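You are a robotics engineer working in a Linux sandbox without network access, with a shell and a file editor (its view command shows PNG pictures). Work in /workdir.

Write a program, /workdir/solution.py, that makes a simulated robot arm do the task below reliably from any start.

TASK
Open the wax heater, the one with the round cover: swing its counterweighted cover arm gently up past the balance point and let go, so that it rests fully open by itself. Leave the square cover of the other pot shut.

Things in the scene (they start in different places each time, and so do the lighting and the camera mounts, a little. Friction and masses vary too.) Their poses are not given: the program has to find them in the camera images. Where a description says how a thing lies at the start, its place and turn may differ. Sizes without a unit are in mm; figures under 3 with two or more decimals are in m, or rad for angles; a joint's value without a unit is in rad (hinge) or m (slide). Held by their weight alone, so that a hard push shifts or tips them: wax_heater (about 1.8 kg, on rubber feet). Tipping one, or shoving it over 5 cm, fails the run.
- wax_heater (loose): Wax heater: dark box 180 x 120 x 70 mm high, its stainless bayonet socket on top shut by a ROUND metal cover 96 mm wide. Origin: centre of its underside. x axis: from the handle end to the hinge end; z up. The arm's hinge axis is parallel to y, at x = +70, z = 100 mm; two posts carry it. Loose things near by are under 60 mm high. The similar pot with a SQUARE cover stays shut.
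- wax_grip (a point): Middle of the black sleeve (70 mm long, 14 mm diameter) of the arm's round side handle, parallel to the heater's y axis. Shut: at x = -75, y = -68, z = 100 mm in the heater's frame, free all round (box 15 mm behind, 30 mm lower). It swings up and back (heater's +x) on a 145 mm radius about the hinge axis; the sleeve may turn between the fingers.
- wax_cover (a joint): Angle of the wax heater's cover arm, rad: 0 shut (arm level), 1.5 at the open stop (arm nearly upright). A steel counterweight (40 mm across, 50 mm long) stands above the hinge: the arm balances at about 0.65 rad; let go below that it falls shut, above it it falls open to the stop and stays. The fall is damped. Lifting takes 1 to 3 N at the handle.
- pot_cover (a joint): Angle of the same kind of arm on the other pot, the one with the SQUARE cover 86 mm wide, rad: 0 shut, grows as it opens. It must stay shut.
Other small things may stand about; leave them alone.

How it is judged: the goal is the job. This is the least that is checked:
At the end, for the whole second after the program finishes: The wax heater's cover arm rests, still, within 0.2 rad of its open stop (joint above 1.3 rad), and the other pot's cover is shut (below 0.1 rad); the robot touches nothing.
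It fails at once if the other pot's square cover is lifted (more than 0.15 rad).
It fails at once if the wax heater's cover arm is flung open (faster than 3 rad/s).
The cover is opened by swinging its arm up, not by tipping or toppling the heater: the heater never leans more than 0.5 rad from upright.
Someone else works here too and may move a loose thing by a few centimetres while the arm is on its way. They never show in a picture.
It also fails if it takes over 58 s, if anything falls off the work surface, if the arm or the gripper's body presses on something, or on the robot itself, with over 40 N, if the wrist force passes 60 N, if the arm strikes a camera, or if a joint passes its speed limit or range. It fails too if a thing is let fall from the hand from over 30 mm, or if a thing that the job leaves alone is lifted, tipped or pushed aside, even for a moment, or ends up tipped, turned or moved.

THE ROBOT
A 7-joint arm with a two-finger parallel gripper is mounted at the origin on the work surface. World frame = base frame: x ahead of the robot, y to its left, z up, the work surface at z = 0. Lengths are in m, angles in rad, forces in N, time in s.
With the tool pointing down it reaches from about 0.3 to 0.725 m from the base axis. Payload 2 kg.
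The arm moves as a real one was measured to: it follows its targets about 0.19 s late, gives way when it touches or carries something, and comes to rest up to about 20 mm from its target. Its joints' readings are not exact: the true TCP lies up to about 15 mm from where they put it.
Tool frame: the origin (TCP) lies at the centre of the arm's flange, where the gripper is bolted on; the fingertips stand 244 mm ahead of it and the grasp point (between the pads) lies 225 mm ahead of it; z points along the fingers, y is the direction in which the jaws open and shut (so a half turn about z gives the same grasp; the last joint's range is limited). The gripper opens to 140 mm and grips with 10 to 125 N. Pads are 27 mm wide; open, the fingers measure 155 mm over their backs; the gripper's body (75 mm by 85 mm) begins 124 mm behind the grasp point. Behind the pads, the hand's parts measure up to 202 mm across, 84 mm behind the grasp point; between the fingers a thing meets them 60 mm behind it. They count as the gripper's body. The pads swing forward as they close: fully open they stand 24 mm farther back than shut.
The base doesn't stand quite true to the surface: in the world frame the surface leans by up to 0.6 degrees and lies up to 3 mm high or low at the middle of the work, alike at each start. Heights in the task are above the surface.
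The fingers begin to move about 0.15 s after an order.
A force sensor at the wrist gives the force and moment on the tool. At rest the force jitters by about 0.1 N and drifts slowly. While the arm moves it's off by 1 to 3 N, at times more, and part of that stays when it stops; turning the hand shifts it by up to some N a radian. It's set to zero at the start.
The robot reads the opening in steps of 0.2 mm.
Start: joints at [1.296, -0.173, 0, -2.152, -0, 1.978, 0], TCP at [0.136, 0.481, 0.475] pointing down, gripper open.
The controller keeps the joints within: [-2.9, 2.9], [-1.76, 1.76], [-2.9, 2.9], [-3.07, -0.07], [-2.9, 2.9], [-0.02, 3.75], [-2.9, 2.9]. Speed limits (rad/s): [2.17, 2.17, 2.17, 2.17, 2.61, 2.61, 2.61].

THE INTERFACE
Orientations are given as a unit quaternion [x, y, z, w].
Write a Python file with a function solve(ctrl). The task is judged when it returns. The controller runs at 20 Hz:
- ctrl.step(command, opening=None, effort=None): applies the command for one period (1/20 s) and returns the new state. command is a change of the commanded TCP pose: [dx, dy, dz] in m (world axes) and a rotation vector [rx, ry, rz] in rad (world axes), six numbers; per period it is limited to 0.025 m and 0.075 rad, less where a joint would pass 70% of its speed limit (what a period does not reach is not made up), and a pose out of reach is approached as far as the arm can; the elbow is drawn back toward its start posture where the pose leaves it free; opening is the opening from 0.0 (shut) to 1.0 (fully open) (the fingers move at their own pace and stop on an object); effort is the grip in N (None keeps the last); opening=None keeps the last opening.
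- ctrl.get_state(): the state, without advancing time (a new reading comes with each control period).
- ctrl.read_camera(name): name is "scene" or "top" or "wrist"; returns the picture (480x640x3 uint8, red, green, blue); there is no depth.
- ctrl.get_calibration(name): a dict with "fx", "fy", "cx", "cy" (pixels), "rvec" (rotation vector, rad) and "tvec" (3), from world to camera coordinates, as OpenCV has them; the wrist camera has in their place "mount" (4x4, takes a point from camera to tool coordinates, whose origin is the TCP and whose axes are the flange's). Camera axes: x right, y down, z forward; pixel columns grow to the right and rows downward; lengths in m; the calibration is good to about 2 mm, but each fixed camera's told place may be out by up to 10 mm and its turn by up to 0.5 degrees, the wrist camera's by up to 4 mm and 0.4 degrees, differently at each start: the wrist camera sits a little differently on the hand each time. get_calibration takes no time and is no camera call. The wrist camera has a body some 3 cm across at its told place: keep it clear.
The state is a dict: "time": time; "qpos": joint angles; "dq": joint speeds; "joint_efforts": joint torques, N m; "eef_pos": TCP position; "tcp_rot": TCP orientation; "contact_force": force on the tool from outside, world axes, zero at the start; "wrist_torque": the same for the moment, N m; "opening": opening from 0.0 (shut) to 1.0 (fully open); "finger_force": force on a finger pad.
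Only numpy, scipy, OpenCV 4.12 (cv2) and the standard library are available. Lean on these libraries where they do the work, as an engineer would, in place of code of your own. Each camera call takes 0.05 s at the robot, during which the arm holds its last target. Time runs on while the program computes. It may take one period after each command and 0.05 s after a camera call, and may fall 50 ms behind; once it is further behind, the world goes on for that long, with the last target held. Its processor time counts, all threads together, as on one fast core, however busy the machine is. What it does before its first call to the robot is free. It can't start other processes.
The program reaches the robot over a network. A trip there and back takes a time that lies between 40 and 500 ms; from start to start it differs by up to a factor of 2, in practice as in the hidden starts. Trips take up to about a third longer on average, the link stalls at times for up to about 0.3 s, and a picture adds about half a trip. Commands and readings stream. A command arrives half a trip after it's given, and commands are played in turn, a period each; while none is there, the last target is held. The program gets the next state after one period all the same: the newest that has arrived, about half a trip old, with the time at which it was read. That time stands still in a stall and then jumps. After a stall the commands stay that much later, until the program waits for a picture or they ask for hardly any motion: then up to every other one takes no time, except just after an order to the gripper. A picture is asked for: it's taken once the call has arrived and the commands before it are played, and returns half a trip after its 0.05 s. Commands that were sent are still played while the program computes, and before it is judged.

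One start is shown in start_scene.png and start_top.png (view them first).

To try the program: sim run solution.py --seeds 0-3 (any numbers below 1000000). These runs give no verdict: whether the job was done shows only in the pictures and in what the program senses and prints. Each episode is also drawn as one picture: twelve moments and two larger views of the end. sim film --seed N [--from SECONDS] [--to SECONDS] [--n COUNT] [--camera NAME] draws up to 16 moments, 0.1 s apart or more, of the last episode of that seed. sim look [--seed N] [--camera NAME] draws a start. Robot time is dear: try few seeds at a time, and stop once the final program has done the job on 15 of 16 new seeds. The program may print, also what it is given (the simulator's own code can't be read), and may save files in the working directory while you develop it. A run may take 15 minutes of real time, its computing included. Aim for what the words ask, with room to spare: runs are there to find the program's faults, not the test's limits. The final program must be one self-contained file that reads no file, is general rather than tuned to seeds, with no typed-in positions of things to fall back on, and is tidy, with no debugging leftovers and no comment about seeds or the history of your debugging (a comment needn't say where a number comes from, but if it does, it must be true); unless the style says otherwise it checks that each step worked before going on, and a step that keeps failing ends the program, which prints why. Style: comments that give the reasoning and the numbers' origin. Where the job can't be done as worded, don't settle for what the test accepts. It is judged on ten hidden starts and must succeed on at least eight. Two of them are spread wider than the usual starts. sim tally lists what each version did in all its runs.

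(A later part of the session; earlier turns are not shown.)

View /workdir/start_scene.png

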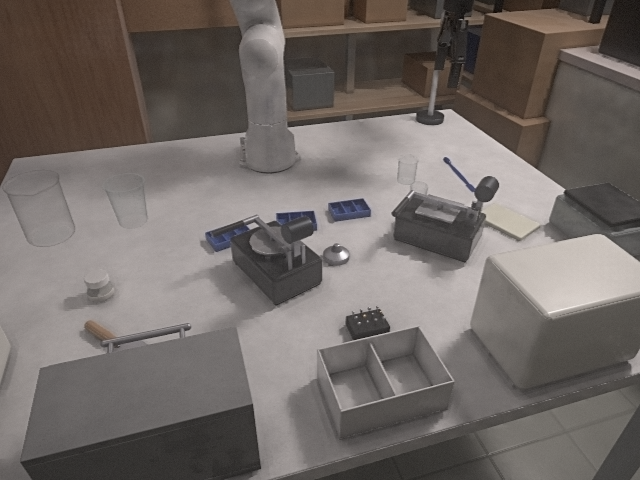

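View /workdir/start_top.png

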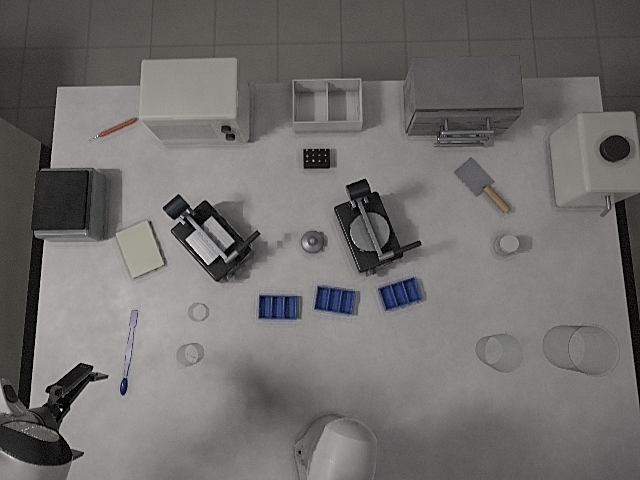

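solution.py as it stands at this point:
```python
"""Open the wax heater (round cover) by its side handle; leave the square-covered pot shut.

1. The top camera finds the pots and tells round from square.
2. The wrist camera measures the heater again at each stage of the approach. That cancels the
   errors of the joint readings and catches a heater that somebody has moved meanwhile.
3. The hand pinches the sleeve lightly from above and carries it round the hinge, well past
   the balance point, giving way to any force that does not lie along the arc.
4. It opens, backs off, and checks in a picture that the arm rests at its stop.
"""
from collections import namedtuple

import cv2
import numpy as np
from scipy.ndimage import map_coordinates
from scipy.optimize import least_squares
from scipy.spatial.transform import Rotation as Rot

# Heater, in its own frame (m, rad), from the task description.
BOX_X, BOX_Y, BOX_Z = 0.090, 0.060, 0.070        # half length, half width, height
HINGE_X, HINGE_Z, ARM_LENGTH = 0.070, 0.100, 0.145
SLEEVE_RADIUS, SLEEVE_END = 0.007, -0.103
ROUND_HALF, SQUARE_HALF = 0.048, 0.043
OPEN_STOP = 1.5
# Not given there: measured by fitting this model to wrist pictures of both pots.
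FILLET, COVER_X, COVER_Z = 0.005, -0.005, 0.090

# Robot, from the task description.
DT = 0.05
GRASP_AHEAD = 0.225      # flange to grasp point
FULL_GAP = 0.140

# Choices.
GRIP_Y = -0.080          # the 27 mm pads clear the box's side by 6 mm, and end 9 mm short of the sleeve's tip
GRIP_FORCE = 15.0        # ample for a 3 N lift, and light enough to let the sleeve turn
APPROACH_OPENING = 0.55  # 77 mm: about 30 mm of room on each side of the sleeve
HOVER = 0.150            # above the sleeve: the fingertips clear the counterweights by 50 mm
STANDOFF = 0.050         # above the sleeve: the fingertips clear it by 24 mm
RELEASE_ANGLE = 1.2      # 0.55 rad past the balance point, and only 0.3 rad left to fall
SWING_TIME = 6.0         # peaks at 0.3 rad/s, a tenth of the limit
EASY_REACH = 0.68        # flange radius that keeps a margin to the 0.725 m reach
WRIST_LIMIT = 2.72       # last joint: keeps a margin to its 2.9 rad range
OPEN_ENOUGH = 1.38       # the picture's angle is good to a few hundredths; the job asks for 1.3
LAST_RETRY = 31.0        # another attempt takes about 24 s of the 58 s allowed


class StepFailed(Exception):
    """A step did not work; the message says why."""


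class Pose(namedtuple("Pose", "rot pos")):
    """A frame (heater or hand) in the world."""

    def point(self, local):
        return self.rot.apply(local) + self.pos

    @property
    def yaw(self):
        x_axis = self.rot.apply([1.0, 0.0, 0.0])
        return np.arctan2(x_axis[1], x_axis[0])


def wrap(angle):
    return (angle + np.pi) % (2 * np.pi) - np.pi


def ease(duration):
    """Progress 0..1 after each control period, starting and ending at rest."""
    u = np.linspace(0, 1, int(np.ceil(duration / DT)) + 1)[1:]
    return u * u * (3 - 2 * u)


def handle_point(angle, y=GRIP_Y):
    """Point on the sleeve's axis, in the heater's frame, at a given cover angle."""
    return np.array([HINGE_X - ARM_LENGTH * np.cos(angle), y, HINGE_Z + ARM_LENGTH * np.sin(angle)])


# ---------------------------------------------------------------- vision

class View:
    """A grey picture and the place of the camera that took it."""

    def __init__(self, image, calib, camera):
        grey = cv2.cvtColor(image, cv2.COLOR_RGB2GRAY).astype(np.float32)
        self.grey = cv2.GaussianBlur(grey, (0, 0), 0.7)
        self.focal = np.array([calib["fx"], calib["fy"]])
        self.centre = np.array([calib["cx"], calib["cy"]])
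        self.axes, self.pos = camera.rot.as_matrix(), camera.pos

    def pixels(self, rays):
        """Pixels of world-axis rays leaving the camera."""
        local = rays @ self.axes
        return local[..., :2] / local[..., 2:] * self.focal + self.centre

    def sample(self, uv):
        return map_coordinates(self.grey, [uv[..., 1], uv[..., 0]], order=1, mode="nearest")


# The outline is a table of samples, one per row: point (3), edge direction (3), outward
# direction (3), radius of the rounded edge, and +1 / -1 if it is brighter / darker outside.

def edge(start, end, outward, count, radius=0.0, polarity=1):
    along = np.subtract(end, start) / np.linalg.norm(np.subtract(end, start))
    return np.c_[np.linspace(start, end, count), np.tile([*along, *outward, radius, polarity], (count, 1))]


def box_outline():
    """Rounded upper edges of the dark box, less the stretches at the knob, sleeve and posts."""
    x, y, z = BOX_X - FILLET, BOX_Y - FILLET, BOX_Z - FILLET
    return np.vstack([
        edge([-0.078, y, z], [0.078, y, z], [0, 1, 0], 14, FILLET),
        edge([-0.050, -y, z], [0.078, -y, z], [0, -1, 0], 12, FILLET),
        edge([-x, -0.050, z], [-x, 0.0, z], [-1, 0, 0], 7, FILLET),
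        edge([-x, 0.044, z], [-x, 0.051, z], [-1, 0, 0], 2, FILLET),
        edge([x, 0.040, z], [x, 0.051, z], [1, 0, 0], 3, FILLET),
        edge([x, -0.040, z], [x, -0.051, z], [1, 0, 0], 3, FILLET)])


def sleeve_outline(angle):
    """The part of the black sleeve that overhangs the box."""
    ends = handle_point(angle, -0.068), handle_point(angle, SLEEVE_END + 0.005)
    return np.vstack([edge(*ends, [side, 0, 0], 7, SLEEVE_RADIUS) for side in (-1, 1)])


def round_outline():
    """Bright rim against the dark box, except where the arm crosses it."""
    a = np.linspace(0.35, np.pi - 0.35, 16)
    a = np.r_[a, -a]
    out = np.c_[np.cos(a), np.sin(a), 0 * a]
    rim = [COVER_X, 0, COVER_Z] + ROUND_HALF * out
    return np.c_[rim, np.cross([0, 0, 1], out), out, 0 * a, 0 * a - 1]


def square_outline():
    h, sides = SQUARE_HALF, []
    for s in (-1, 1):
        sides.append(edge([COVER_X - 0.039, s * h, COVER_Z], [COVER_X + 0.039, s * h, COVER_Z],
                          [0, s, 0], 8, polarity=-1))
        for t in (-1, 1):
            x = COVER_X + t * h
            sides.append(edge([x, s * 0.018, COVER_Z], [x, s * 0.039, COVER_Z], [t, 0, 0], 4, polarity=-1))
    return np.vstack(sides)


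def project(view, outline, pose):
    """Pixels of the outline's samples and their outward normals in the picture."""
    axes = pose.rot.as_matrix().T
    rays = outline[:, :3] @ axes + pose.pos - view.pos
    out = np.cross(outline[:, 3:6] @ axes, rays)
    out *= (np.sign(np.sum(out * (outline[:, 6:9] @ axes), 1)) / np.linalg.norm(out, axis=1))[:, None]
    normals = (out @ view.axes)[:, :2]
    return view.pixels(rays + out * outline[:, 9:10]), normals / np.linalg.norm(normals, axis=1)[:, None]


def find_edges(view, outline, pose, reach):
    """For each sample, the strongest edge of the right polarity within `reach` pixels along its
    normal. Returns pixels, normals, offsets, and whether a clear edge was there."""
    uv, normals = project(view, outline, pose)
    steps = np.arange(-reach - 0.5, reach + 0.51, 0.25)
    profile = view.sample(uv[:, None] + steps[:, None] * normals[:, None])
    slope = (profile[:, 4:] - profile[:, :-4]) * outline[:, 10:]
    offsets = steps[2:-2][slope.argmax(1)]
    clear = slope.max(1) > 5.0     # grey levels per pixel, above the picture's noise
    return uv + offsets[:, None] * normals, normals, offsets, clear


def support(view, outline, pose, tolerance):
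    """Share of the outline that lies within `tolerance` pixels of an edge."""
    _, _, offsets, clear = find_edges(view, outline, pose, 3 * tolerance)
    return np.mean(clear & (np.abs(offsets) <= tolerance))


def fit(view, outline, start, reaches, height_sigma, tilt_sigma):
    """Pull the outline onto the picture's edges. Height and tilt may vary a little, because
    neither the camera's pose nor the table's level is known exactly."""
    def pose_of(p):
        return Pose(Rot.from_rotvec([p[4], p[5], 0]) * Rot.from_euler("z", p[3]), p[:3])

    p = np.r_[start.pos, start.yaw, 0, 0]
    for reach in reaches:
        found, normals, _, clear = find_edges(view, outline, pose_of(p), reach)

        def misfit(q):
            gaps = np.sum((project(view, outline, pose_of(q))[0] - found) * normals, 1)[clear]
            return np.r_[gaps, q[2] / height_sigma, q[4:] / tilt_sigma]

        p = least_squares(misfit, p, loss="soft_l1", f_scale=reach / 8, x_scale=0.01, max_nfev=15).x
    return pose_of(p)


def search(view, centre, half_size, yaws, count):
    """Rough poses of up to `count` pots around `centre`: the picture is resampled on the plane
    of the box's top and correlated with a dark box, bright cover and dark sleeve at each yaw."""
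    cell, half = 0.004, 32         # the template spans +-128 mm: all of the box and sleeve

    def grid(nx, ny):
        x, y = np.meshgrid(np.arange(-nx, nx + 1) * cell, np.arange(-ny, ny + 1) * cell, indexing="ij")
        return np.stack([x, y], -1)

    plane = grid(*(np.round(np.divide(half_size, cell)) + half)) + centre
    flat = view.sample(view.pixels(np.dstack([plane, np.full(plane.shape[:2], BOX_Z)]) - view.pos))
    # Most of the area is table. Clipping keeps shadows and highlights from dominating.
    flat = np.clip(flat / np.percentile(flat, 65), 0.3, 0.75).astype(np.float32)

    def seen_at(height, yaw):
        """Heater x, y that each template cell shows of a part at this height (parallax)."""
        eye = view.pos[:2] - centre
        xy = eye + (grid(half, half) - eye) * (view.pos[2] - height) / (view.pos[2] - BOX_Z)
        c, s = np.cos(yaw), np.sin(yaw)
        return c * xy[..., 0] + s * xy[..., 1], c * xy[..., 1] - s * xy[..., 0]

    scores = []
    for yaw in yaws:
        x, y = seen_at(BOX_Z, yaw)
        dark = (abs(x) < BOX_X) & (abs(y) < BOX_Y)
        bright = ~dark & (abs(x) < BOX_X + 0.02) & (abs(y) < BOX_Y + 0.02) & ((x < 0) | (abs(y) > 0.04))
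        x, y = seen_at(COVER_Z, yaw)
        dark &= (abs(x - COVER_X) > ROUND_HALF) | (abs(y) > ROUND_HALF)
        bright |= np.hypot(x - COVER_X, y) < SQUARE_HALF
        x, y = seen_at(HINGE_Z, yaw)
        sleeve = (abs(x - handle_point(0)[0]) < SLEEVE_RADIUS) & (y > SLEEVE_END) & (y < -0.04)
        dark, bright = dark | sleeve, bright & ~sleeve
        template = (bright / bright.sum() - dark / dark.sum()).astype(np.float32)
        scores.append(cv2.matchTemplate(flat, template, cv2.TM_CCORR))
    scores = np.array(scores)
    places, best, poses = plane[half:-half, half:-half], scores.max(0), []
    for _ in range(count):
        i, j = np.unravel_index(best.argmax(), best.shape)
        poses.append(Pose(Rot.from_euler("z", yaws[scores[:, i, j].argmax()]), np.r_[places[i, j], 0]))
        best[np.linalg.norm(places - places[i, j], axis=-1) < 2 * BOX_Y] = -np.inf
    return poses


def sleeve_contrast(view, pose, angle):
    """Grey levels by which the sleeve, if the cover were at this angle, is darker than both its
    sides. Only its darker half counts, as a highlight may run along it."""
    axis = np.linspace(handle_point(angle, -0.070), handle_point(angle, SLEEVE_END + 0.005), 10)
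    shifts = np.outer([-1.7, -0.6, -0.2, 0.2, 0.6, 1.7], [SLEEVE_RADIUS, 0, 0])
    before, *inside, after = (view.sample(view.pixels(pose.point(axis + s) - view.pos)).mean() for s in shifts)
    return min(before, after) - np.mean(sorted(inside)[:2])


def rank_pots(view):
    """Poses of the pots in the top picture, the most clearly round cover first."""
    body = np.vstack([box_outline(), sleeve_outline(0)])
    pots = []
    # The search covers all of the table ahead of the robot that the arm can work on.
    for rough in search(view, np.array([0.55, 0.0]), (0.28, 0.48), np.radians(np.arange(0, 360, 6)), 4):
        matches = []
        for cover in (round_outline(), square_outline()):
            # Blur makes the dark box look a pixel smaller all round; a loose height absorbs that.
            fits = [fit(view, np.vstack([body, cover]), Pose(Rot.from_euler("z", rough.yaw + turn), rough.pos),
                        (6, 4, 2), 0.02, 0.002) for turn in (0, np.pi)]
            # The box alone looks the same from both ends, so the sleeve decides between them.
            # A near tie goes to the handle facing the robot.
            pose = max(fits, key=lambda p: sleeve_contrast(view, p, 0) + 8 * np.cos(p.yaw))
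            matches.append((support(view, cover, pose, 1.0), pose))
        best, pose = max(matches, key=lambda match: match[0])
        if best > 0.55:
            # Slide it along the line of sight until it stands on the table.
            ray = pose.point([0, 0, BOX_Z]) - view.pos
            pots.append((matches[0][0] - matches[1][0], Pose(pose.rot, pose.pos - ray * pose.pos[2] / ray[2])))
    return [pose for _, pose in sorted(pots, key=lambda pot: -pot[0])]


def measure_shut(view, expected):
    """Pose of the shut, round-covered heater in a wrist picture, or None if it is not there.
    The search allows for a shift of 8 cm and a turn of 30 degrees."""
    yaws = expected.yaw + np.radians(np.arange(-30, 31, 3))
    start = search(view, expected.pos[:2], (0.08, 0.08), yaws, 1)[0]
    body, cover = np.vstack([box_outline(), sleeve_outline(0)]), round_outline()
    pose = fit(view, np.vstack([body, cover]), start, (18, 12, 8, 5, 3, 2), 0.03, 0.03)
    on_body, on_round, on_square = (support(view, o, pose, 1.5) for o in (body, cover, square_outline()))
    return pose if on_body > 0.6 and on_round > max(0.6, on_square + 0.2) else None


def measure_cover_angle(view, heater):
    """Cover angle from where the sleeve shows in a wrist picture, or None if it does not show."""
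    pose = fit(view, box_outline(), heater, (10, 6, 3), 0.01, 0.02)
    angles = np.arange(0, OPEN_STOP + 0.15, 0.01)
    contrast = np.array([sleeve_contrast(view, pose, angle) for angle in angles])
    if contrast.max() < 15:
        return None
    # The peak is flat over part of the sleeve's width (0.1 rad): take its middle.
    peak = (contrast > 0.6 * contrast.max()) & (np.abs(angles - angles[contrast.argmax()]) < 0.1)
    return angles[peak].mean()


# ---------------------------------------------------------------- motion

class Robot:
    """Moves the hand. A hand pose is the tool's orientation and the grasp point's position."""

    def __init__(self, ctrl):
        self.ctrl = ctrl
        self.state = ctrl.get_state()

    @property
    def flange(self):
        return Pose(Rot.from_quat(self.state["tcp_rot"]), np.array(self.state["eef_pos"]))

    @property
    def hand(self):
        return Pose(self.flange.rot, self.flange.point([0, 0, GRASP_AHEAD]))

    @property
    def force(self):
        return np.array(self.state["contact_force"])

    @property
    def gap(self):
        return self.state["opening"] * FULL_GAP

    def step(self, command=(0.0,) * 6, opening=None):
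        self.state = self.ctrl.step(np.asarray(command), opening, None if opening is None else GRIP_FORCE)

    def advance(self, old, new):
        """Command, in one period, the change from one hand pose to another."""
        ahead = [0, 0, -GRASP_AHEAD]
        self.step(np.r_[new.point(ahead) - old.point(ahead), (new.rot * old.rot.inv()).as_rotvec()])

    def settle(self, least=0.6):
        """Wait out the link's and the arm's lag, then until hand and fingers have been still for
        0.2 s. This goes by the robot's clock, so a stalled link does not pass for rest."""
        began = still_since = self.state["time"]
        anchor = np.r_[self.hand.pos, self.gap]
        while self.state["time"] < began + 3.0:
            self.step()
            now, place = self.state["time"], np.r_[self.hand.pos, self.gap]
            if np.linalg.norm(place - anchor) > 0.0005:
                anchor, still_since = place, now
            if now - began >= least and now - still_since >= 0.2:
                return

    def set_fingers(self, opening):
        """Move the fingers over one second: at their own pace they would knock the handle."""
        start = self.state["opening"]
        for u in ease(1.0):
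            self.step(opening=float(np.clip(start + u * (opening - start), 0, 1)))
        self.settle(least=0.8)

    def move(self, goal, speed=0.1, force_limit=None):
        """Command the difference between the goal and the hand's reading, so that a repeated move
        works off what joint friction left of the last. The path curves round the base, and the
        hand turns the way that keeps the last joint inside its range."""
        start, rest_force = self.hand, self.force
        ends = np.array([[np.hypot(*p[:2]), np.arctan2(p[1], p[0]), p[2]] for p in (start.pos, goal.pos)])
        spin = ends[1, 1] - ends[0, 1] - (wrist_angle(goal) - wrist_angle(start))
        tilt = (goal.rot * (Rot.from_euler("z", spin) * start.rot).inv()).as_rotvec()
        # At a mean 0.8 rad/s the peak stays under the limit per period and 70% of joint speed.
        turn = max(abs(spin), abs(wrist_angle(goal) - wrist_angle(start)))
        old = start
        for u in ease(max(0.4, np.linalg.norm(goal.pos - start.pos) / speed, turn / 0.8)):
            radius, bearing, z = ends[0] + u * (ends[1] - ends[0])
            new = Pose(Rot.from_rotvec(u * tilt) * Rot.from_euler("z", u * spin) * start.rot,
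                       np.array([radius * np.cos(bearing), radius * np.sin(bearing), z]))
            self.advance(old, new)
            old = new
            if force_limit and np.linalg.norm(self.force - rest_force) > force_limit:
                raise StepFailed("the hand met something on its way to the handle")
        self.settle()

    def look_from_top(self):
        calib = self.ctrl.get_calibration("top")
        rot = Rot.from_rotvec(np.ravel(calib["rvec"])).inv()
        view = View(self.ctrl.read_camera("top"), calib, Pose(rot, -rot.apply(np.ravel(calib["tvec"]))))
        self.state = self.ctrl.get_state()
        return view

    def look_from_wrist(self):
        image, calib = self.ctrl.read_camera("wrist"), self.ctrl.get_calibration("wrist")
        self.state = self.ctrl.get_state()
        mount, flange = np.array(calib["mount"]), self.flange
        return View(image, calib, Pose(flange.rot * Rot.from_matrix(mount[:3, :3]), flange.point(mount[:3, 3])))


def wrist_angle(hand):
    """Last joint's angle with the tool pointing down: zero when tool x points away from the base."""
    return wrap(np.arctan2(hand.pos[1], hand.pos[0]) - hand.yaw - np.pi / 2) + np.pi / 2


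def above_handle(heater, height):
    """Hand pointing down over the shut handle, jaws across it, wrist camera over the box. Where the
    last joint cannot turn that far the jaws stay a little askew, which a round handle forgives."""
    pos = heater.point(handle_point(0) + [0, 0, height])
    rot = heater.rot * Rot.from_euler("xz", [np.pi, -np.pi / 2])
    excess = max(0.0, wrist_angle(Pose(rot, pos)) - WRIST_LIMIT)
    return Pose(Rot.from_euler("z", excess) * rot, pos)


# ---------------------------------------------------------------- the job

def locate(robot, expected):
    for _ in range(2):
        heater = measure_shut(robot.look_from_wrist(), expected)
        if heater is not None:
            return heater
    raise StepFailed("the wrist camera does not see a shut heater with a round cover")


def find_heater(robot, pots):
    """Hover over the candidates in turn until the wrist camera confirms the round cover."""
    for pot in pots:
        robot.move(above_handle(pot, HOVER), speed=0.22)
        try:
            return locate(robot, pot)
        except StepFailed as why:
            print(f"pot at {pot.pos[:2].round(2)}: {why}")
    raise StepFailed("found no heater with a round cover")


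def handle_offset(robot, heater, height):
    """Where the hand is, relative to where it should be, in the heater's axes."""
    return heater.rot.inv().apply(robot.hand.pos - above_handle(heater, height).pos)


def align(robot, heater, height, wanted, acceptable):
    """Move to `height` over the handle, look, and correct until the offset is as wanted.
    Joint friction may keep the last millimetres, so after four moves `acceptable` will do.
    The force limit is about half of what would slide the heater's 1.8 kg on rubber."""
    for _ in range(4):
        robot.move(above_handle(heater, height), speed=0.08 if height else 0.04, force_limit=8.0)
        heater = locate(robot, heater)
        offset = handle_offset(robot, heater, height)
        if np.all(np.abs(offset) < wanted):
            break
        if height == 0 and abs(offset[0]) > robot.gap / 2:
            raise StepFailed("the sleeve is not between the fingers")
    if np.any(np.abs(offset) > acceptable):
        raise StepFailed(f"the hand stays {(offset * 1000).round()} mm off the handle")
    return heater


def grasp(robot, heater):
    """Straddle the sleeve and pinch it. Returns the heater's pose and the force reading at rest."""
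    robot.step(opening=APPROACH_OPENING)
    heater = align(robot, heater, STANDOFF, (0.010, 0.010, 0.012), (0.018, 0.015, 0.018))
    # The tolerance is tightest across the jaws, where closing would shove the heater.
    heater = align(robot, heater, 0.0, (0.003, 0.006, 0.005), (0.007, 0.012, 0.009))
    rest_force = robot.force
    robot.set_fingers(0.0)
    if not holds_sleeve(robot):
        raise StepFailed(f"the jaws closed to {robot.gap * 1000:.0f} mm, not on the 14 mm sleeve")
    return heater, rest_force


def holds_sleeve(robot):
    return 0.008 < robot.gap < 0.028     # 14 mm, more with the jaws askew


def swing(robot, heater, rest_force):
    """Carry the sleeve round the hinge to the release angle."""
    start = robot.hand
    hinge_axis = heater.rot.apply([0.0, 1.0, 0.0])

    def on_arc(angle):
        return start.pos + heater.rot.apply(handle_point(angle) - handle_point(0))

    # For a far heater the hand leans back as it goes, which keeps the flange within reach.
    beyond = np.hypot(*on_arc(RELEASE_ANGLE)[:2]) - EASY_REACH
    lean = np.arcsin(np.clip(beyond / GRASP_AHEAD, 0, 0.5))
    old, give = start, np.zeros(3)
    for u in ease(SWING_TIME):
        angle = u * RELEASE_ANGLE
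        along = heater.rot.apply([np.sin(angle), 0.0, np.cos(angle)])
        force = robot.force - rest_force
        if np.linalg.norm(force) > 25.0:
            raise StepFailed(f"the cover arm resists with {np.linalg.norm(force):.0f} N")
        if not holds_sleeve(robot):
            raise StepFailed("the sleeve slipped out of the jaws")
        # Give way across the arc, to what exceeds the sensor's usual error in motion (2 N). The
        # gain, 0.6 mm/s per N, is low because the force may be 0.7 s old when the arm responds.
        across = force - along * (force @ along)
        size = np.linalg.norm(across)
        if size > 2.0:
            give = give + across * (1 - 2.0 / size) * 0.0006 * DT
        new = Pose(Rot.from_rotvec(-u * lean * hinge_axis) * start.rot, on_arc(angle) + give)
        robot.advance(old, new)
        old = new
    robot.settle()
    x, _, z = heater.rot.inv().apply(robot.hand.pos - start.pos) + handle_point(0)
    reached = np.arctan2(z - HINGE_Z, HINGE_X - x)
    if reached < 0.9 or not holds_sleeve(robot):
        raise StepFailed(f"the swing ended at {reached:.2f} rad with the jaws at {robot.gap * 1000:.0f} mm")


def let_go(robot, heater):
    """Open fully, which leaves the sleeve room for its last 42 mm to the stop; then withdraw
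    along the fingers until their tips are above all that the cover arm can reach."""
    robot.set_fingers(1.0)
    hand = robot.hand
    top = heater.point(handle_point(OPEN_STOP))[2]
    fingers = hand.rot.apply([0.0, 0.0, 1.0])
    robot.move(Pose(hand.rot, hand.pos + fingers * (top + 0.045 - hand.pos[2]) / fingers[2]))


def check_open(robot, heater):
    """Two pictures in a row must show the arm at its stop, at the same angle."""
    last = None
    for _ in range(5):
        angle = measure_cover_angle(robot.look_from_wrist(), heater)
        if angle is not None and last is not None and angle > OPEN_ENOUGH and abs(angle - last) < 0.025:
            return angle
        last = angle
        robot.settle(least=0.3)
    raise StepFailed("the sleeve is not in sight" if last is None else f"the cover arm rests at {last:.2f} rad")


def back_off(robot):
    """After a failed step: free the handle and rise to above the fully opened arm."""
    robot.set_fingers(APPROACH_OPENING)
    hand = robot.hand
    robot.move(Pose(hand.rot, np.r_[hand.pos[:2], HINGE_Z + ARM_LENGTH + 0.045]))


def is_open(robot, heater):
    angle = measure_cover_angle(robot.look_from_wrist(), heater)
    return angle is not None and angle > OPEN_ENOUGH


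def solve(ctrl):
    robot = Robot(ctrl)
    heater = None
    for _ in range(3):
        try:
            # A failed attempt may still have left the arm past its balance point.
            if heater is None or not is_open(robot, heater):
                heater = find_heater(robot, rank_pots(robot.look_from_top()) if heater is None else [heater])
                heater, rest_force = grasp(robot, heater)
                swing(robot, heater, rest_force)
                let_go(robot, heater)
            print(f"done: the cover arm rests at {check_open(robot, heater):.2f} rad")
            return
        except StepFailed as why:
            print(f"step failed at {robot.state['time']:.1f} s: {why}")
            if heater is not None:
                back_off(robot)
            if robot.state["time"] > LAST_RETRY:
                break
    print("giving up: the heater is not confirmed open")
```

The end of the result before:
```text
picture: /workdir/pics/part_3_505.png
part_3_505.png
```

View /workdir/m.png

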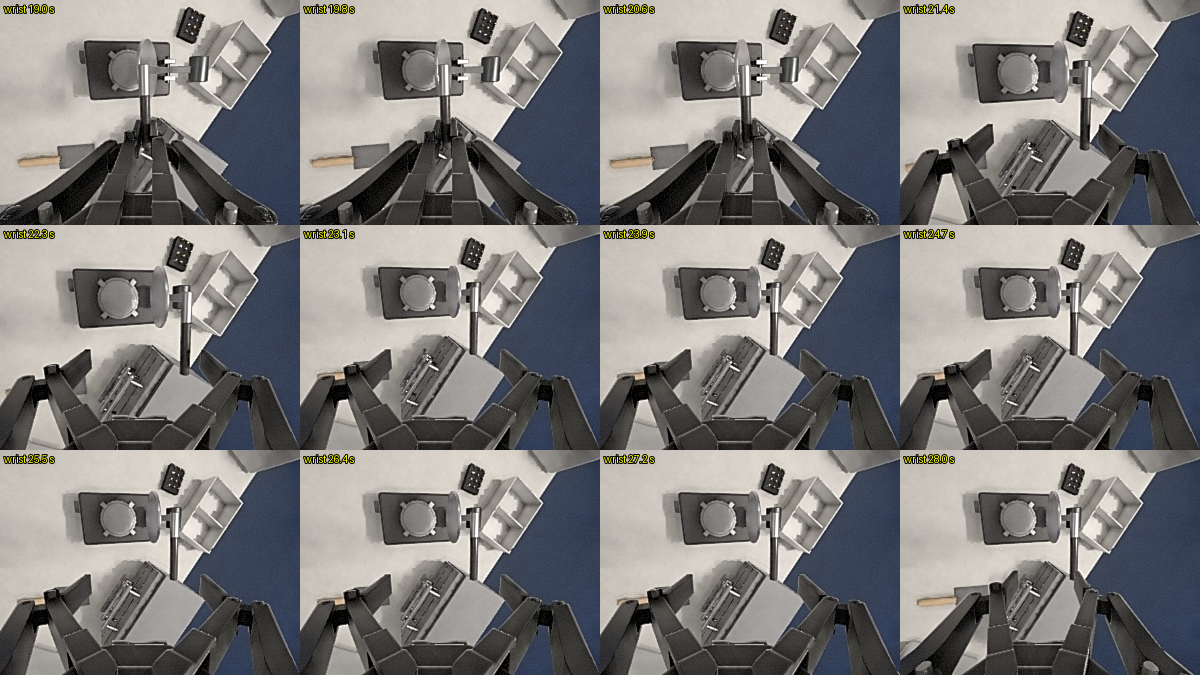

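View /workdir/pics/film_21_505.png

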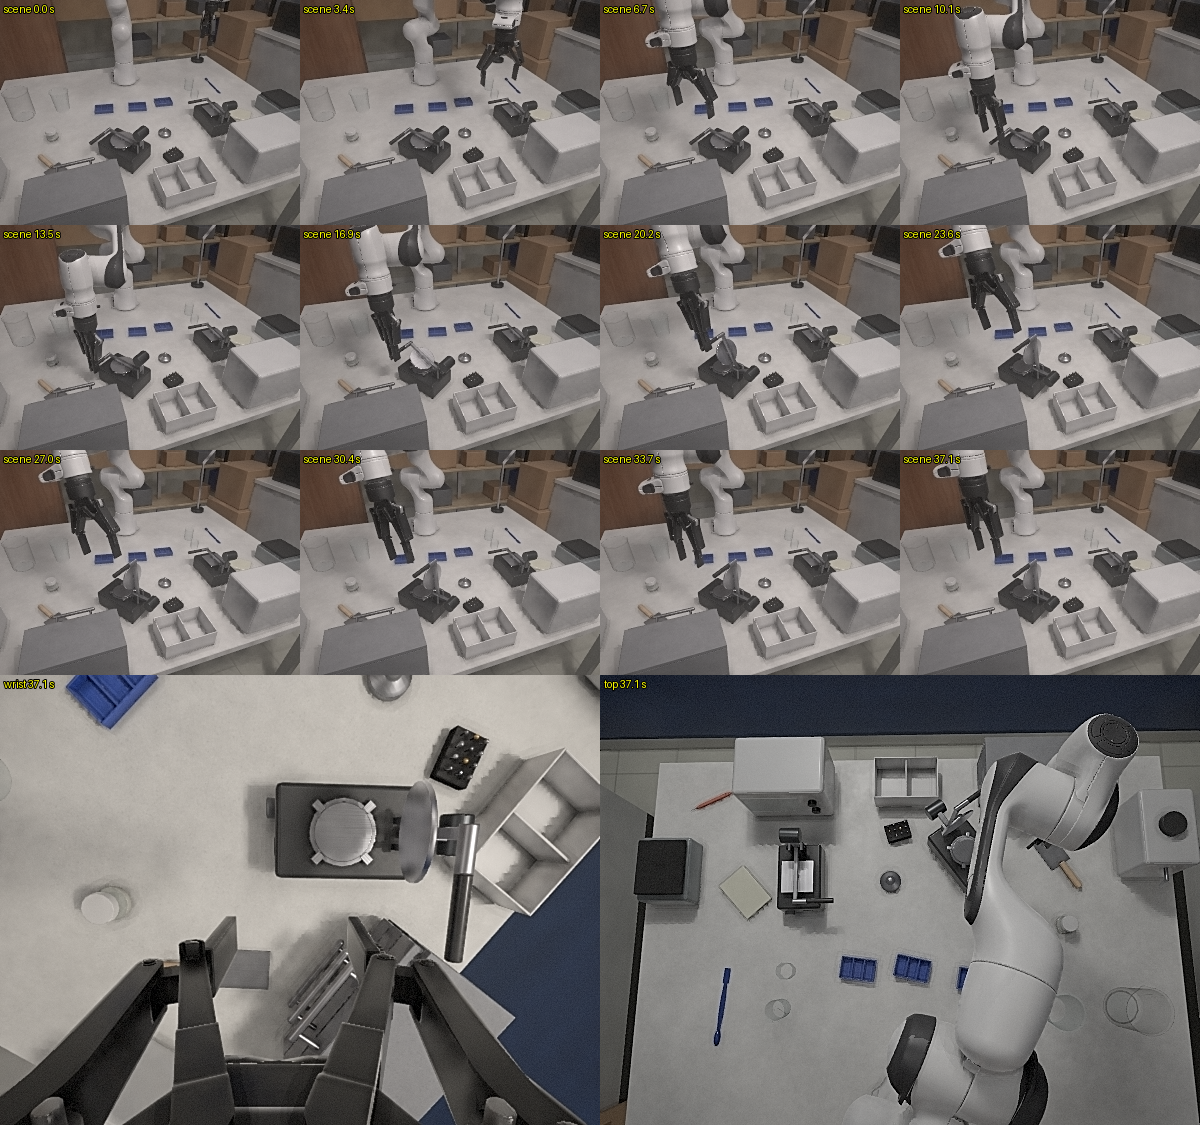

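```bash
cd /workdir; python3 - <<'E'
s=open('solution.py').read()
s=s.replace('''    """Cover angle from where the sleeve shows in a wrist picture, or None if it does not show."""
    pose = fit(view, box_outline(), heater, (10, 6, 3), 0.01, 0.02)
''','''    """Cover angle from where the sleeve shows in a wrist picture, or None if it does not show.
    It relies on the pose measured while shut, since the raised cover can hide the box's far end."""
''').replace("sleeve_contrast(view, pose, angle) for angle in angles","sleeve_contrast(view, heater, angle) for angle in angles")
open('solution.py','w').write(s)
E
cat solution.py harness.txt > dbg.py; sim run dbg.py --seeds 505,510
cat > t7.py <<'E'
import pickle,numpy as np,glob
from solution import *
for f in sorted(glob.glob('d/r*.pkl')):
    log,pics=pickle.load(open(f,'rb'));V=[]
    for n,im,s,cw in pics[1:]:
        fl=Pose(Rot.from_quat(s['tcp_rot']),s['eef_pos']);m=cw['mount']
        V.append(View(im,cw,Pose(fl.rot*Rot.from_matrix(m[:3,:3]),fl.point(m[:3,3]))))
    c=pics[0][3];rot=Rot.from_rotvec(c['rvec']).inv()
    h=rank_pots(View(pics[0][1],c,Pose(rot,-rot.apply(c['tvec']))))[0]
    for v in V[:-2]:h=measure_shut(v,h) or h
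    print(f,h.pos.round(2),[measure_cover_angle(v,h) for v in V[-2:]])
E
python3 t7.py
```

```text
seed 505: ran (25.53 s, 0.57 s of it while the program computed)
  peaks (forces smoothed over 0.04 s; joint_speed as a share of its limit): {'wrist_N': 6.7, 'joint_speed': 0.24}
  printed:
      [0.0] rank_pots [([651.0, -145.2, 0.0], [0.626, -0.0, -0.0]), ([580.9, 302.0, 0.0], [0.02, -0.0, 0.0])]
      [6.1] measure_shut ([658.3, -169.5, 0.9], [0.597, -0.029, -0.022])
      [8.5] measure_shut ([658.6, -167.4, 1.4], [0.603, -0.03, -0.017])
      [8.5] handle_offset (0.05, array([-3.7,  2.6,  4.5]))
      [11.0] measure_shut ([658.1, -165.5, 2.2], [0.605, -0.027, -0.007])
      [11.0] handle_offset (0.0, array([-1.1, -0.3,  2.1]))
      [13.2] grasp (13.2, array([-2.3,  0.5,  4. ]), array([-0.36,  0.51, -0.05, -1.62,  0.02,  2.17,  0.55]))
      [19.9] swing (13.2, 'maxF', array([5.4, 4.3, 4.5]), 'endF', array([-1.7, -1.1,  1.5]), array([-0.44,  0.38,  0.06, -1.54,  0.2 ,  2.1 ,  0.52]))
      [23.1] measure_cover_angle 1.5250000000000001
      [23.8] measure_cover_angle 1.5250000000000001
    done: the cover arm rests at 1.53 rad
    /workdir/d/r215696272.pkl
seed 510: ran (24.47 s, 0.6 s of it while the program computed)
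  peaks (forces smoothed over 0.04 s; joint_speed as a share of its limit): {'wrist_N': 9.83, 'joint_speed': 0.29}
  printed:
      [0.0] rank_pots [([551.9, 201.5, 0.0], [0.069, 0.0, 0.0]), ([367.3, -151.7, 0.0], [0.516, -0.0, 0.0])]
      [5.1] measure_shut ([582.7, 183.4, 2.4], [0.037, -0.041, -0.005])
      [7.5] measure_shut ([581.4, 186.3, 3.1], [0.041, -0.045, -0.002])
      [7.5] handle_offset (0.05, array([-5.1, -4.6,  2.8]))
      [10.0] measure_shut ([580.3, 187.9, 3.5], [0.043, -0.046, 0.001])
      [10.0] handle_offset (0.0, array([ 1.3, -3.2,  0.7]))
      [12.2] grasp (13.2, array([-1.9, -0.3,  2.3]), array([ 0.26,  0.01, -0.05, -2.36, -0.03,  2.41,  1.76]))
      [18.9] swing (13.2, 'maxF', array([5. , 1.2, 4.4]), 'endF', array([-2.2, -1. ,  3.2]), array([ 0.22,  0.06, -0.03, -1.92, -0.03,  2.04,  1.76]))
      [22.1] measure_cover_angle 1.5366666666666668
      [22.7] measure_cover_angle 1.5366666666666668
    done: the cover arm rests at 1.54 rad
    /workdir/d/r215696041.pkl
seed 505 drawn, picture: /workdir/pics/film_29_505.png
seed 510 drawn, picture: /workdir/pics/film_29_510.png
2 run
d/r214695373.pkl [ 0.53 -0.11  0.  ] [np.float64(1.495), np.float64(1.495)]
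d/r214696566.pkl [0.63 0.22 0.  ] [np.float64(1.5400000000000003), np.float64(1.5400000000000003)]
d/r215259622.pkl [ 0.45  0.32 -0.  ] [np.float64(1.49), np.float64(1.49)]
d/r215260855.pkl [ 0.58 -0.28  0.  ] [np.float64(1.515), np.float64(1.515)]
d/r215262445.pkl [0.63 0.26 0.  ] [np.float64(1.545), np.float64(1.545)]
d/r215263306.pkl [ 0.54 -0.34 -0.  ] [np.float64(1.515), np.float64(1.515)]
d/r215307691.pkl [0.63 0.26 0.  ] [np.float64(1.555), np.float64(1.555)]
d/r215354234.pkl [ 0.48  0.27 -0.  ] [np.float64(1.545), np.float64(1.545)]
d/r215386568.pkl [ 0.53 -0.22  0.  ] [np.float64(1.505), np.float64(1.505)]
d/r215696041.pkl [0.58 0.19 0.  ] [np.float64(1.5366666666666668), np.float64(1.5366666666666668)]
d/r215696272.pkl [ 0.66 -0.17  0.  ] [np.float64(1.5250000000000001), np.float64(1.5250000000000001)]
```

```bash
cd /workdir; python3 -c "
import pickle,numpy as np
from scipy.spatial.transform import Rotation as R
log,p=pickle.load(open('d/r215696041.pkl','rb'))
F=np.array([s['contact_force'] for a,s in log]);T=np.array([s['time'] for a,s in log])
F0=F[np.searchsorted(T,10.)]
for (a,s),f in list(zip(log,F))[::2]:
    if 10.5<s['time']<14 or 18.6<s['time']<22 or np.linalg.norm(f-F0)>6.5:print(round(s['time'],2),((s['eef_pos']+R.from_quat(s['tcp_rot']).apply([0,0,.225]))*1e3).round(),(f-F0).round(1),round(s['opening']*140),round(s['finger_force'],1))
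"
```

```text
10.57 [506. 102. 101.] [-0.2  0.  -0.1] 77 0.0
10.68 [506. 102. 101.] [-0.1 -0.1 -0. ] 77 0.0
10.78 [506. 102. 101.] [ 0.  -0.   0.1] 77 0.0
10.87 [506. 102. 101.] [ 0.1 -0.1  0. ] 73 0.0
10.96 [506. 102. 101.] [ 0.1 -0.1  0. ] 66 0.0
11.07 [506. 102. 101.] [-0. -0.  0.] 56 0.0
11.17 [506. 102. 101.] [0.  0.1 0. ] 45 0.0
11.27 [506. 102. 101.] [ 0.  -0.1 -0.1] 34 0.0
11.38 [506. 102. 101.] [ 0.1 -0.1  0.1] 22 0.0
11.47 [503. 101. 100.] [-2.7 -1.1  5.2] 13 14.5
11.55 [503. 101. 100.] [-2.1 -0.1  1.7] 13 14.7
11.68 [503. 101. 100.] [-2.  -0.5  2.2] 13 14.7
11.78 [503. 101. 100.] [-1.9 -0.6  2.1] 13 14.7
11.87 [503. 101. 100.] [-1.9 -0.4  2.1] 13 14.7
11.97 [503. 101. 100.] [-2.1 -0.6  1.9] 13 14.7
12.07 [503. 101. 100.] [-2.  -0.5  2.1] 13 14.7
12.17 [503. 101. 100.] [-2.1 -0.6  2. ] 13 14.7
12.28 [503. 101. 100.] [-1.9 -0.6  2. ] 13 14.7
12.38 [503. 101. 100.] [-2.  -0.4  2. ] 13 14.7
12.46 [503. 101. 100.] [-2.  -0.4  2.3] 13 14.7
12.57 [503. 101. 100.] [-1.8 -0.5  2.2] 13 14.7
12.68 [503. 101. 100.] [-2.  -0.5  2.3] 13 14.7
12.78 [503. 101. 100.] [-1.9 -0.8  2.2] 13 14.7
12.88 [503. 101. 100.] [-2.1 -0.5  2.1] 13 14.7
12.97 [503. 101. 100.] [-1.9 -0.7  2.3] 13 14.7
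13.07 [503. 101. 100.] [-2.1 -0.5  2.1] 13 14.7
13.17 [503. 101. 100.] [-2.1 -0.6  2.1] 13 14.7
13.28 [503. 101. 100.] [-1.7 -0.3  1. ] 13 14.6
13.38 [503. 101. 100.] [-1.6 -0.4  0. ] 13 14.6
13.47 [503. 101. 100.] [-1.5 -0.4 -1.1] 13 14.5
13.57 [503. 101. 101.] [-2.6 -0.7 -1.3] 13 14.6
13.68 [503. 101. 101.] [-3.  -0.6 -1.4] 13 14.6
13.77 [503. 101. 102.] [-2.8 -0.7 -1.7] 13 14.5
13.88 [503. 101. 104.] [-1.8 -0.6 -2.4] 13 14.6
13.97 [503. 101. 107.] [-1.6 -0.7 -2.7] 13 14.6
18.68 [586. 104. 242.] [-2.4 -1.1  3.2] 13 15.9
18.77 [586. 104. 242.] [-2.4 -0.9  3.4] 13 15.9
18.88 [586. 104. 242.] [-2.4 -1.2  3.1] 13 15.9
18.98 [586. 104. 242.] [-2.4 -1.1  3.3] 13 15.9
19.07 [586. 104. 242.] [-2.3 -1.2  3.3] 13 15.9
19.16 [586. 104. 242.] [-2.3 -1.1  3.2] 13 15.9
19.27 [586. 104. 242.] [-0.9 -0.5  1.6] 14 3.2
19.38 [587. 104. 241.] [-0.3 -0.1  0.7] 21 0.6
19.45 [588. 104. 240.] [-1.1 -0.4  0.6] 29 0.0
19.57 [588. 104. 238.] [ 0.7 -0.1  0.6] 48 0.5
19.67 [588. 104. 238.] [0.3 0.1 0.4] 64 0.0
19.77 [589. 104. 238.] [ 0.6 -0.3 -0.8] 84 0.9
19.88 [589. 105. 238.] [ 1.1  0.3 -2.1] 103 1.5
19.97 [589. 105. 238.] [0.1 0.2 0.4] 118 0.0
20.07 [589. 105. 238.] [-0.   0.3  0.4] 132 0.0
20.18 [589. 105. 238.] [0.2 0.1 0.3] 139 0.0
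20.27 [589. 105. 238.] [0.2 0.2 0.3] 140 0.0
20.38 [589. 105. 238.] [0.1 0.2 0.2] 140 0.0
20.47 [589. 105. 238.] [0.3 0.1 0.2] 140 0.0
20.57 [589. 105. 238.] [0.  0.2 0.5] 140 0.0
20.68 [589. 105. 238.] [0.1 0.2 0.2] 140 0.0
20.77 [589. 105. 238.] [-0.   0.3  0.3] 140 0.0
20.86 [589. 105. 238.] [0.1 0.2 0.3] 140 0.0
20.97 [589. 105. 238.] [0.4 0.  0.1] 140 0.0
21.07 [589. 105. 238.] [-0.1  0.1 -0.3] 140 0.0
21.18 [591. 105. 241.] [-0.3  0.3 -0.8] 140 0.0
21.27 [593. 106. 249.] [-0.1  0.1 -0.4] 140 0.0
21.38 [594. 106. 260.] [-0.3  0.7 -0.9] 140 0.0
21.48 [595. 107. 274.] [ 0.1 -0.2  0.2] 140 0.0
21.55 [595. 107. 284.] [-0.3  0.3  0.5] 140 0.0
21.68 [594. 107. 293.] [-0.1  0.5  0.9] 140 0.0
21.77 [594. 107. 294.] [0.4 0.3 0.2] 140 0.0
21.87 [594. 107. 294.] [0.2 0.3 0.1] 140 0.0
21.98 [594. 107. 294.] [0.2 0.4 0. ] 140 0.0
```

```bash
cd /workdir; for r in 7000-7003 7004-7007 7008-7011 7012-7015; do sim run solution.py --seeds $r | grep -v -e drawn -e printed; done; sim tally | tail -2; python3 -c "
import cv2,numpy as np,glob
T=[]
for s in range(7000,7016):
    im=cv2.imread(sorted(glob.glob(f'pics/film_*_{s}.png'))[-1]);a=np.hstack([cv2.resize(im[675:,:600],(300,225)),im[450:675,900:]]);T.append(a)
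T+=[T[0]*0]*2
cv2.imwrite('m.png',np.vstack([np.hstack(T[i:i+3]) for i in range(0,18,3)]))"; sed -n 1,60p solution.py; grep -c . solution.py; grep '^def \|^class ' solution.py | sort | uniq -d
```

View /workdir/m.png

```text
seed 7000: ran (25.37 s, 0.29 s of it while the program computed)
  peaks (forces smoothed over 0.04 s; joint_speed as a share of its limit): {'wrist_N': 9.63, 'joint_speed': 0.24}
    done: the cover arm rests at 1.53 rad
seed 7001: ran (25.02 s, 0.56 s of it while the program computed)
  peaks (forces smoothed over 0.04 s; joint_speed as a share of its limit): {'wrist_N': 5.67, 'joint_speed': 0.26}
    done: the cover arm rests at 1.53 rad
seed 7002: ran (26.07 s, 0.74 s of it while the program computed)
  peaks (forces smoothed over 0.04 s; joint_speed as a share of its limit): {'wrist_N': 8.64, 'joint_speed': 0.32}
    done: the cover arm rests at 1.54 rad
seed 7003: ran (26.15 s, 0.31 s of it while the program computed)
  peaks (forces smoothed over 0.04 s; joint_speed as a share of its limit): {'wrist_N': 4.09, 'joint_speed': 0.22}
    done: the cover arm rests at 1.53 rad
4 run
seed 7004: ran (27.72 s, 0.64 s of it while the program computed)
  peaks (forces smoothed over 0.04 s; joint_speed as a share of its limit): {'wrist_N': 5.25, 'joint_speed': 0.24}
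    done: the cover arm rests at 1.52 rad
seed 7005: ran (25.22 s, 0.43 s of it while the program computed)
  peaks (forces smoothed over 0.04 s; joint_speed as a share of its limit): {'wrist_N': 4.89, 'joint_speed': 0.23}
    done: the cover arm rests at 1.51 rad
seed 7006: ran (25.08 s, 0.54 s of it while the program computed)
  peaks (forces smoothed over 0.04 s; joint_speed as a share of its limit): {'wrist_N': 5.87, 'joint_speed': 0.3}
    done: the cover arm rests at 1.54 rad
seed 7007: ran (27.05 s, 0.53 s of it while the program computed)
  peaks (forces smoothed over 0.04 s; joint_speed as a share of its limit): {'wrist_N': 4.19, 'joint_speed': 0.25}
    done: the cover arm rests at 1.54 rad
4 run
seed 7008: ran (25.1 s, 0.53 s of it while the program computed)
  peaks (forces smoothed over 0.04 s; joint_speed as a share of its limit): {'wrist_N': 5.42, 'joint_speed': 0.3}
    done: the cover arm rests at 1.62 rad
seed 7009: ran (24.32 s, 0.33 s of it while the program computed)
  peaks (forces smoothed over 0.04 s; joint_speed as a share of its limit): {'wrist_N': 5.09, 'joint_speed': 0.29}
    done: the cover arm rests at 1.54 rad
seed 7010: ran (25.85 s, 0.42 s of it while the program computed)
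  peaks (forces smoothed over 0.04 s; joint_speed as a share of its limit): {'wrist_N': 5.4, 'joint_speed': 0.31}
    done: the cover arm rests at 1.53 rad
seed 7011: ran (26.06 s, 0.51 s of it while the program computed)
  peaks (forces smoothed over 0.04 s; joint_speed as a share of its limit): {'wrist_N': 6.33, 'joint_speed': 0.23}
    done: the cover arm rests at 1.52 rad
4 run
seed 7012: ran (28.47 s, 0.39 s of it while the program computed)
  peaks (forces smoothed over 0.04 s; joint_speed as a share of its limit): {'wrist_N': 6.61, 'joint_speed': 0.31}
    done: the cover arm rests at 1.54 rad
seed 7013: ran (26.47 s, 0.57 s of it while the program computed)
  peaks (forces smoothed over 0.04 s; joint_speed as a share of its limit): {'wrist_N': 6.25, 'joint_speed': 0.23}
    done: the cover arm rests at 1.53 rad
seed 7014: ran (24.93 s, 0.27 s of it while the program computed)
  peaks (forces smoothed over 0.04 s; joint_speed as a share of its limit): {'wrist_N': 5.55, 'joint_speed': 0.21}
    done: the cover arm rests at 1.54 rad
seed 7015: ran (27.42 s, 0.58 s of it while the program computed)
  peaks (forces smoothed over 0.04 s; joint_speed as a share of its limit): {'wrist_N': 4.72, 'joint_speed': 0.33}
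    done: the cover arm rests at 1.55 rad
4 run
version 9, dbg.py: 2 runs, on seeds 505,510; peak wrist force 10 N, highest fall 0 mm, largest shift of a thing to be left alone 0 mm
version 10, solution.py as it stands: 16 runs, on seeds 7000-7015; peak wrist force 10 N, highest fall 0 mm, largest shift of a thing to be left alone 1 mm
"""Open the wax heater (round cover) by its side handle; leave the square-covered pot shut.

1. The top camera finds the pots and tells round from square.
2. The wrist camera measures the heater again at each stage of the approach. That cancels the
   errors of the joint readings and catches a heater that somebody has moved meanwhile.
3. The hand pinches the sleeve lightly from above and carries it round the hinge, well past
   the balance point, giving way to any force that does not lie along the arc.
4. It opens, backs off, and checks in a picture that the arm rests at its stop.
"""
from collections import namedtuple

import cv2
import numpy as np
from scipy.ndimage import map_coordinates
from scipy.optimize import least_squares
from scipy.spatial.transform import Rotation as Rot

# Heater, in its own frame (m, rad), from the task description.
BOX_X, BOX_Y, BOX_Z = 0.090, 0.060, 0.070        # half length, half width, height
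HINGE_X, HINGE_Z, ARM_LENGTH = 0.070, 0.100, 0.145
SLEEVE_RADIUS, SLEEVE_END = 0.007, -0.103
ROUND_HALF, SQUARE_HALF = 0.048, 0.043
OPEN_STOP = 1.5
# Not given there: measured by fitting this model to wrist pictures of both pots.
FILLET, COVER_X, COVER_Z = 0.005, -0.005, 0.090

# Robot, from the task description.
DT = 0.05
GRASP_AHEAD = 0.225      # flange to grasp point
FULL_GAP = 0.140

# Choices.
GRIP_Y = -0.080          # the 27 mm pads clear the box's side by 6 mm, and end 9 mm short of the sleeve's tip
GRIP_FORCE = 15.0        # ample for a 3 N lift, and light enough to let the sleeve turn
APPROACH_OPENING = 0.55  # 77 mm: about 30 mm of room on each side of the sleeve
HOVER = 0.150            # above the sleeve: the fingertips clear the counterweights by 50 mm
STANDOFF = 0.050         # above the sleeve: the fingertips clear it by 24 mm
RELEASE_ANGLE = 1.2      # 0.55 rad past the balance point, and only 0.3 rad left to fall
SWING_TIME = 6.0         # peaks at 0.3 rad/s, a tenth of the limit
EASY_REACH = 0.68        # flange radius that keeps a margin to the 0.725 m reach
WRIST_LIMIT = 2.72       # last joint: keeps a margin to its 2.9 rad range
OPEN_ENOUGH = 1.38       # the picture's angle is good to a few hundredths; the job asks for 1.3
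LAST_RETRY = 31.0        # another attempt takes about 24 s of the 58 s allowed


class StepFailed(Exception):
    """A step did not work; the message says why."""


class Pose(namedtuple("Pose", "rot pos")):
    """A frame (heater or hand) in the world."""

    def point(self, local):
        return self.rot.apply(local) + self.pos

    @property
    def yaw(self):
        x_axis = self.rot.apply([1.0, 0.0, 0.0])
        return np.arctan2(x_axis[1], x_axis[0])

434
```

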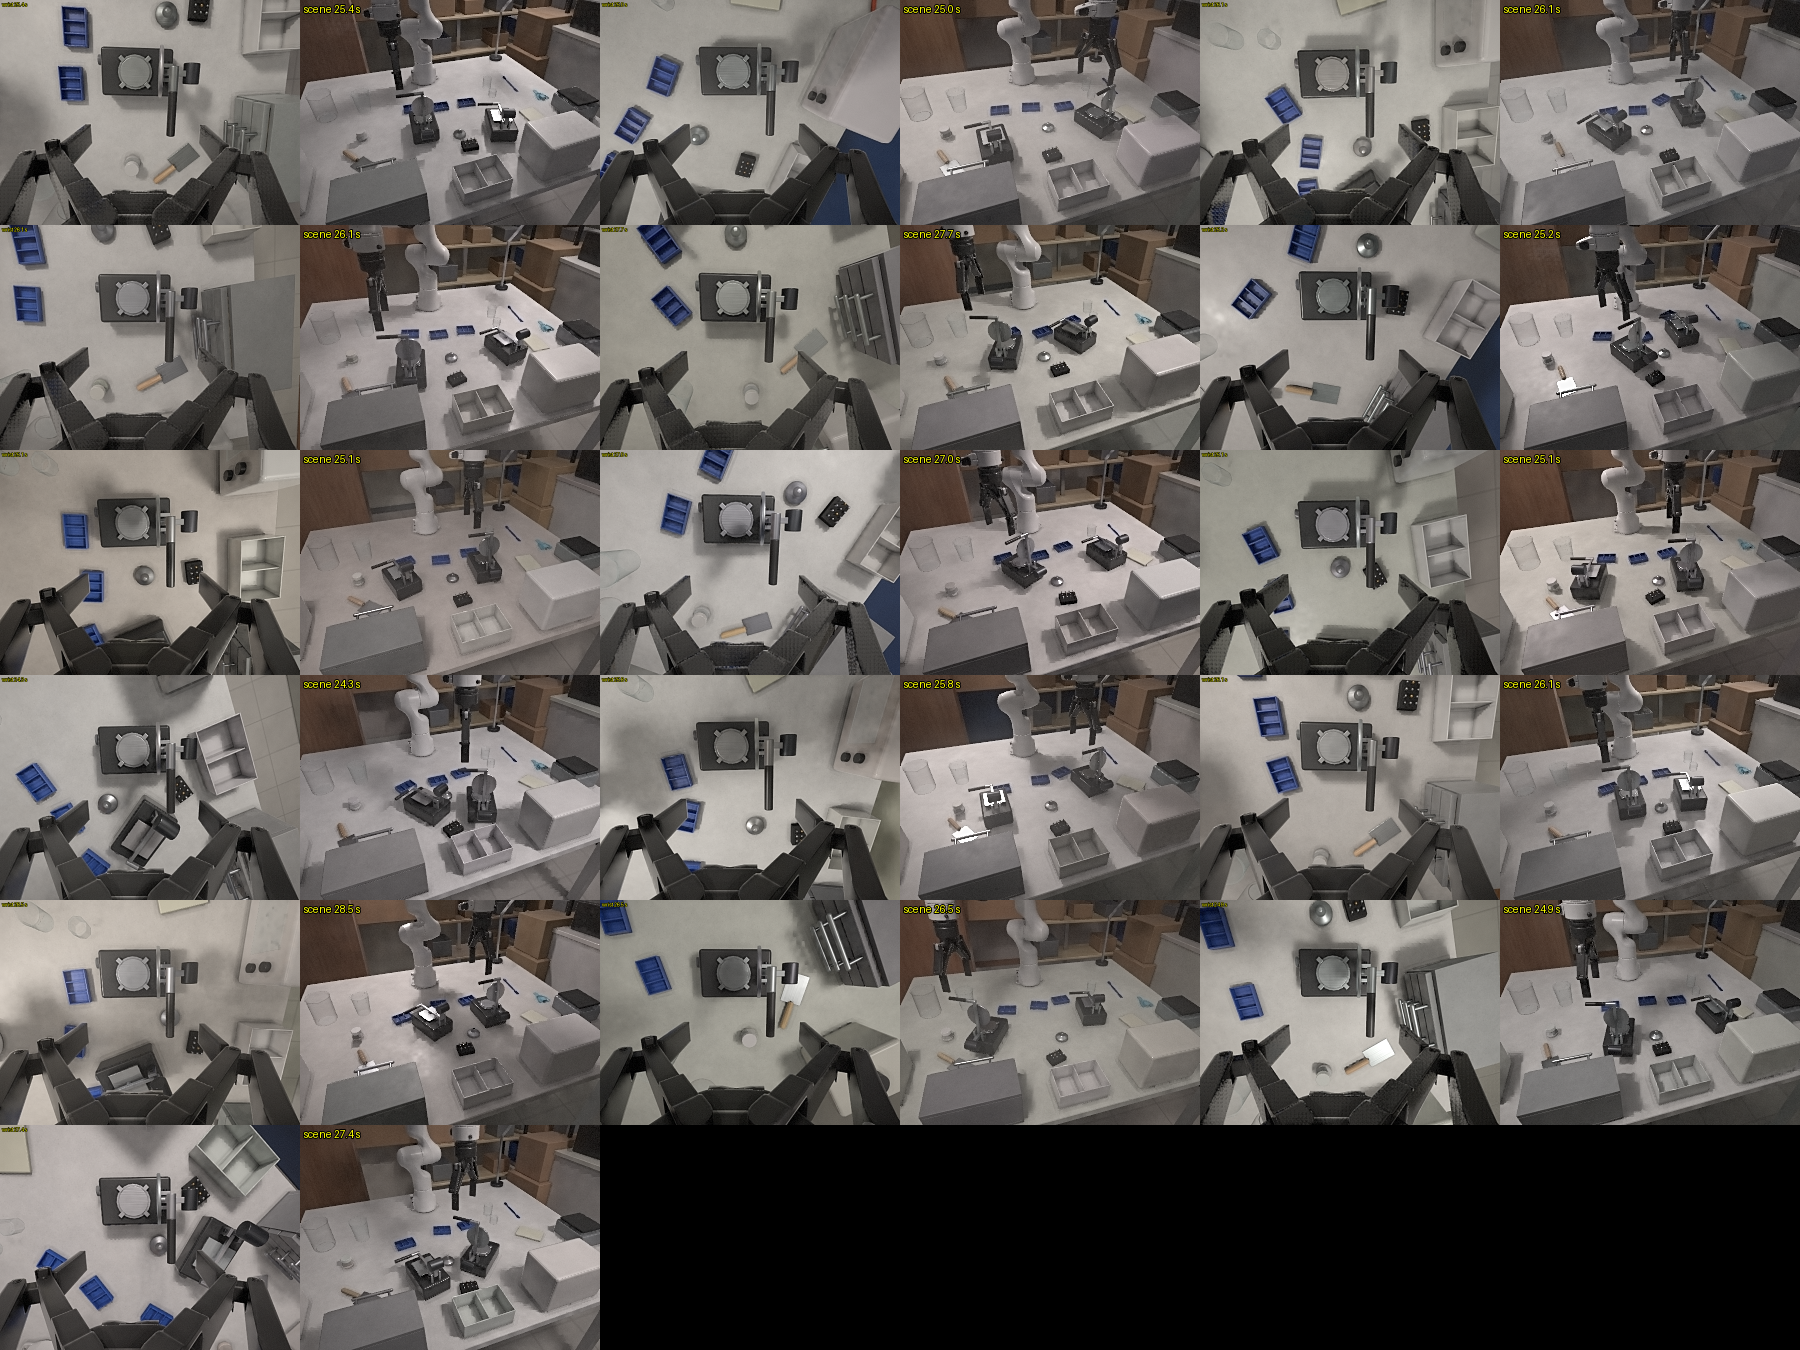

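```bash
cd /workdir; cp solution.py /tmp/old.py; sed -i "s/the picture's angle is good to a few hundredths; the job asks for 1.3/the job asks for 1.3; the rest allows for error in the picture's angle/" solution.py; python3 -c "
import ast;print(ast.dump(ast.parse(open('solution.py').read()))==ast.dump(ast.parse(open('/tmp/old.py').read())))"; rm -rf f?.py t*.py w.py dbg.py geo.py probe.py harness.txt m.png d looks __pycache__; ls
```

```text
True
pics
solution.py
start_scene.png
start_top.png
```

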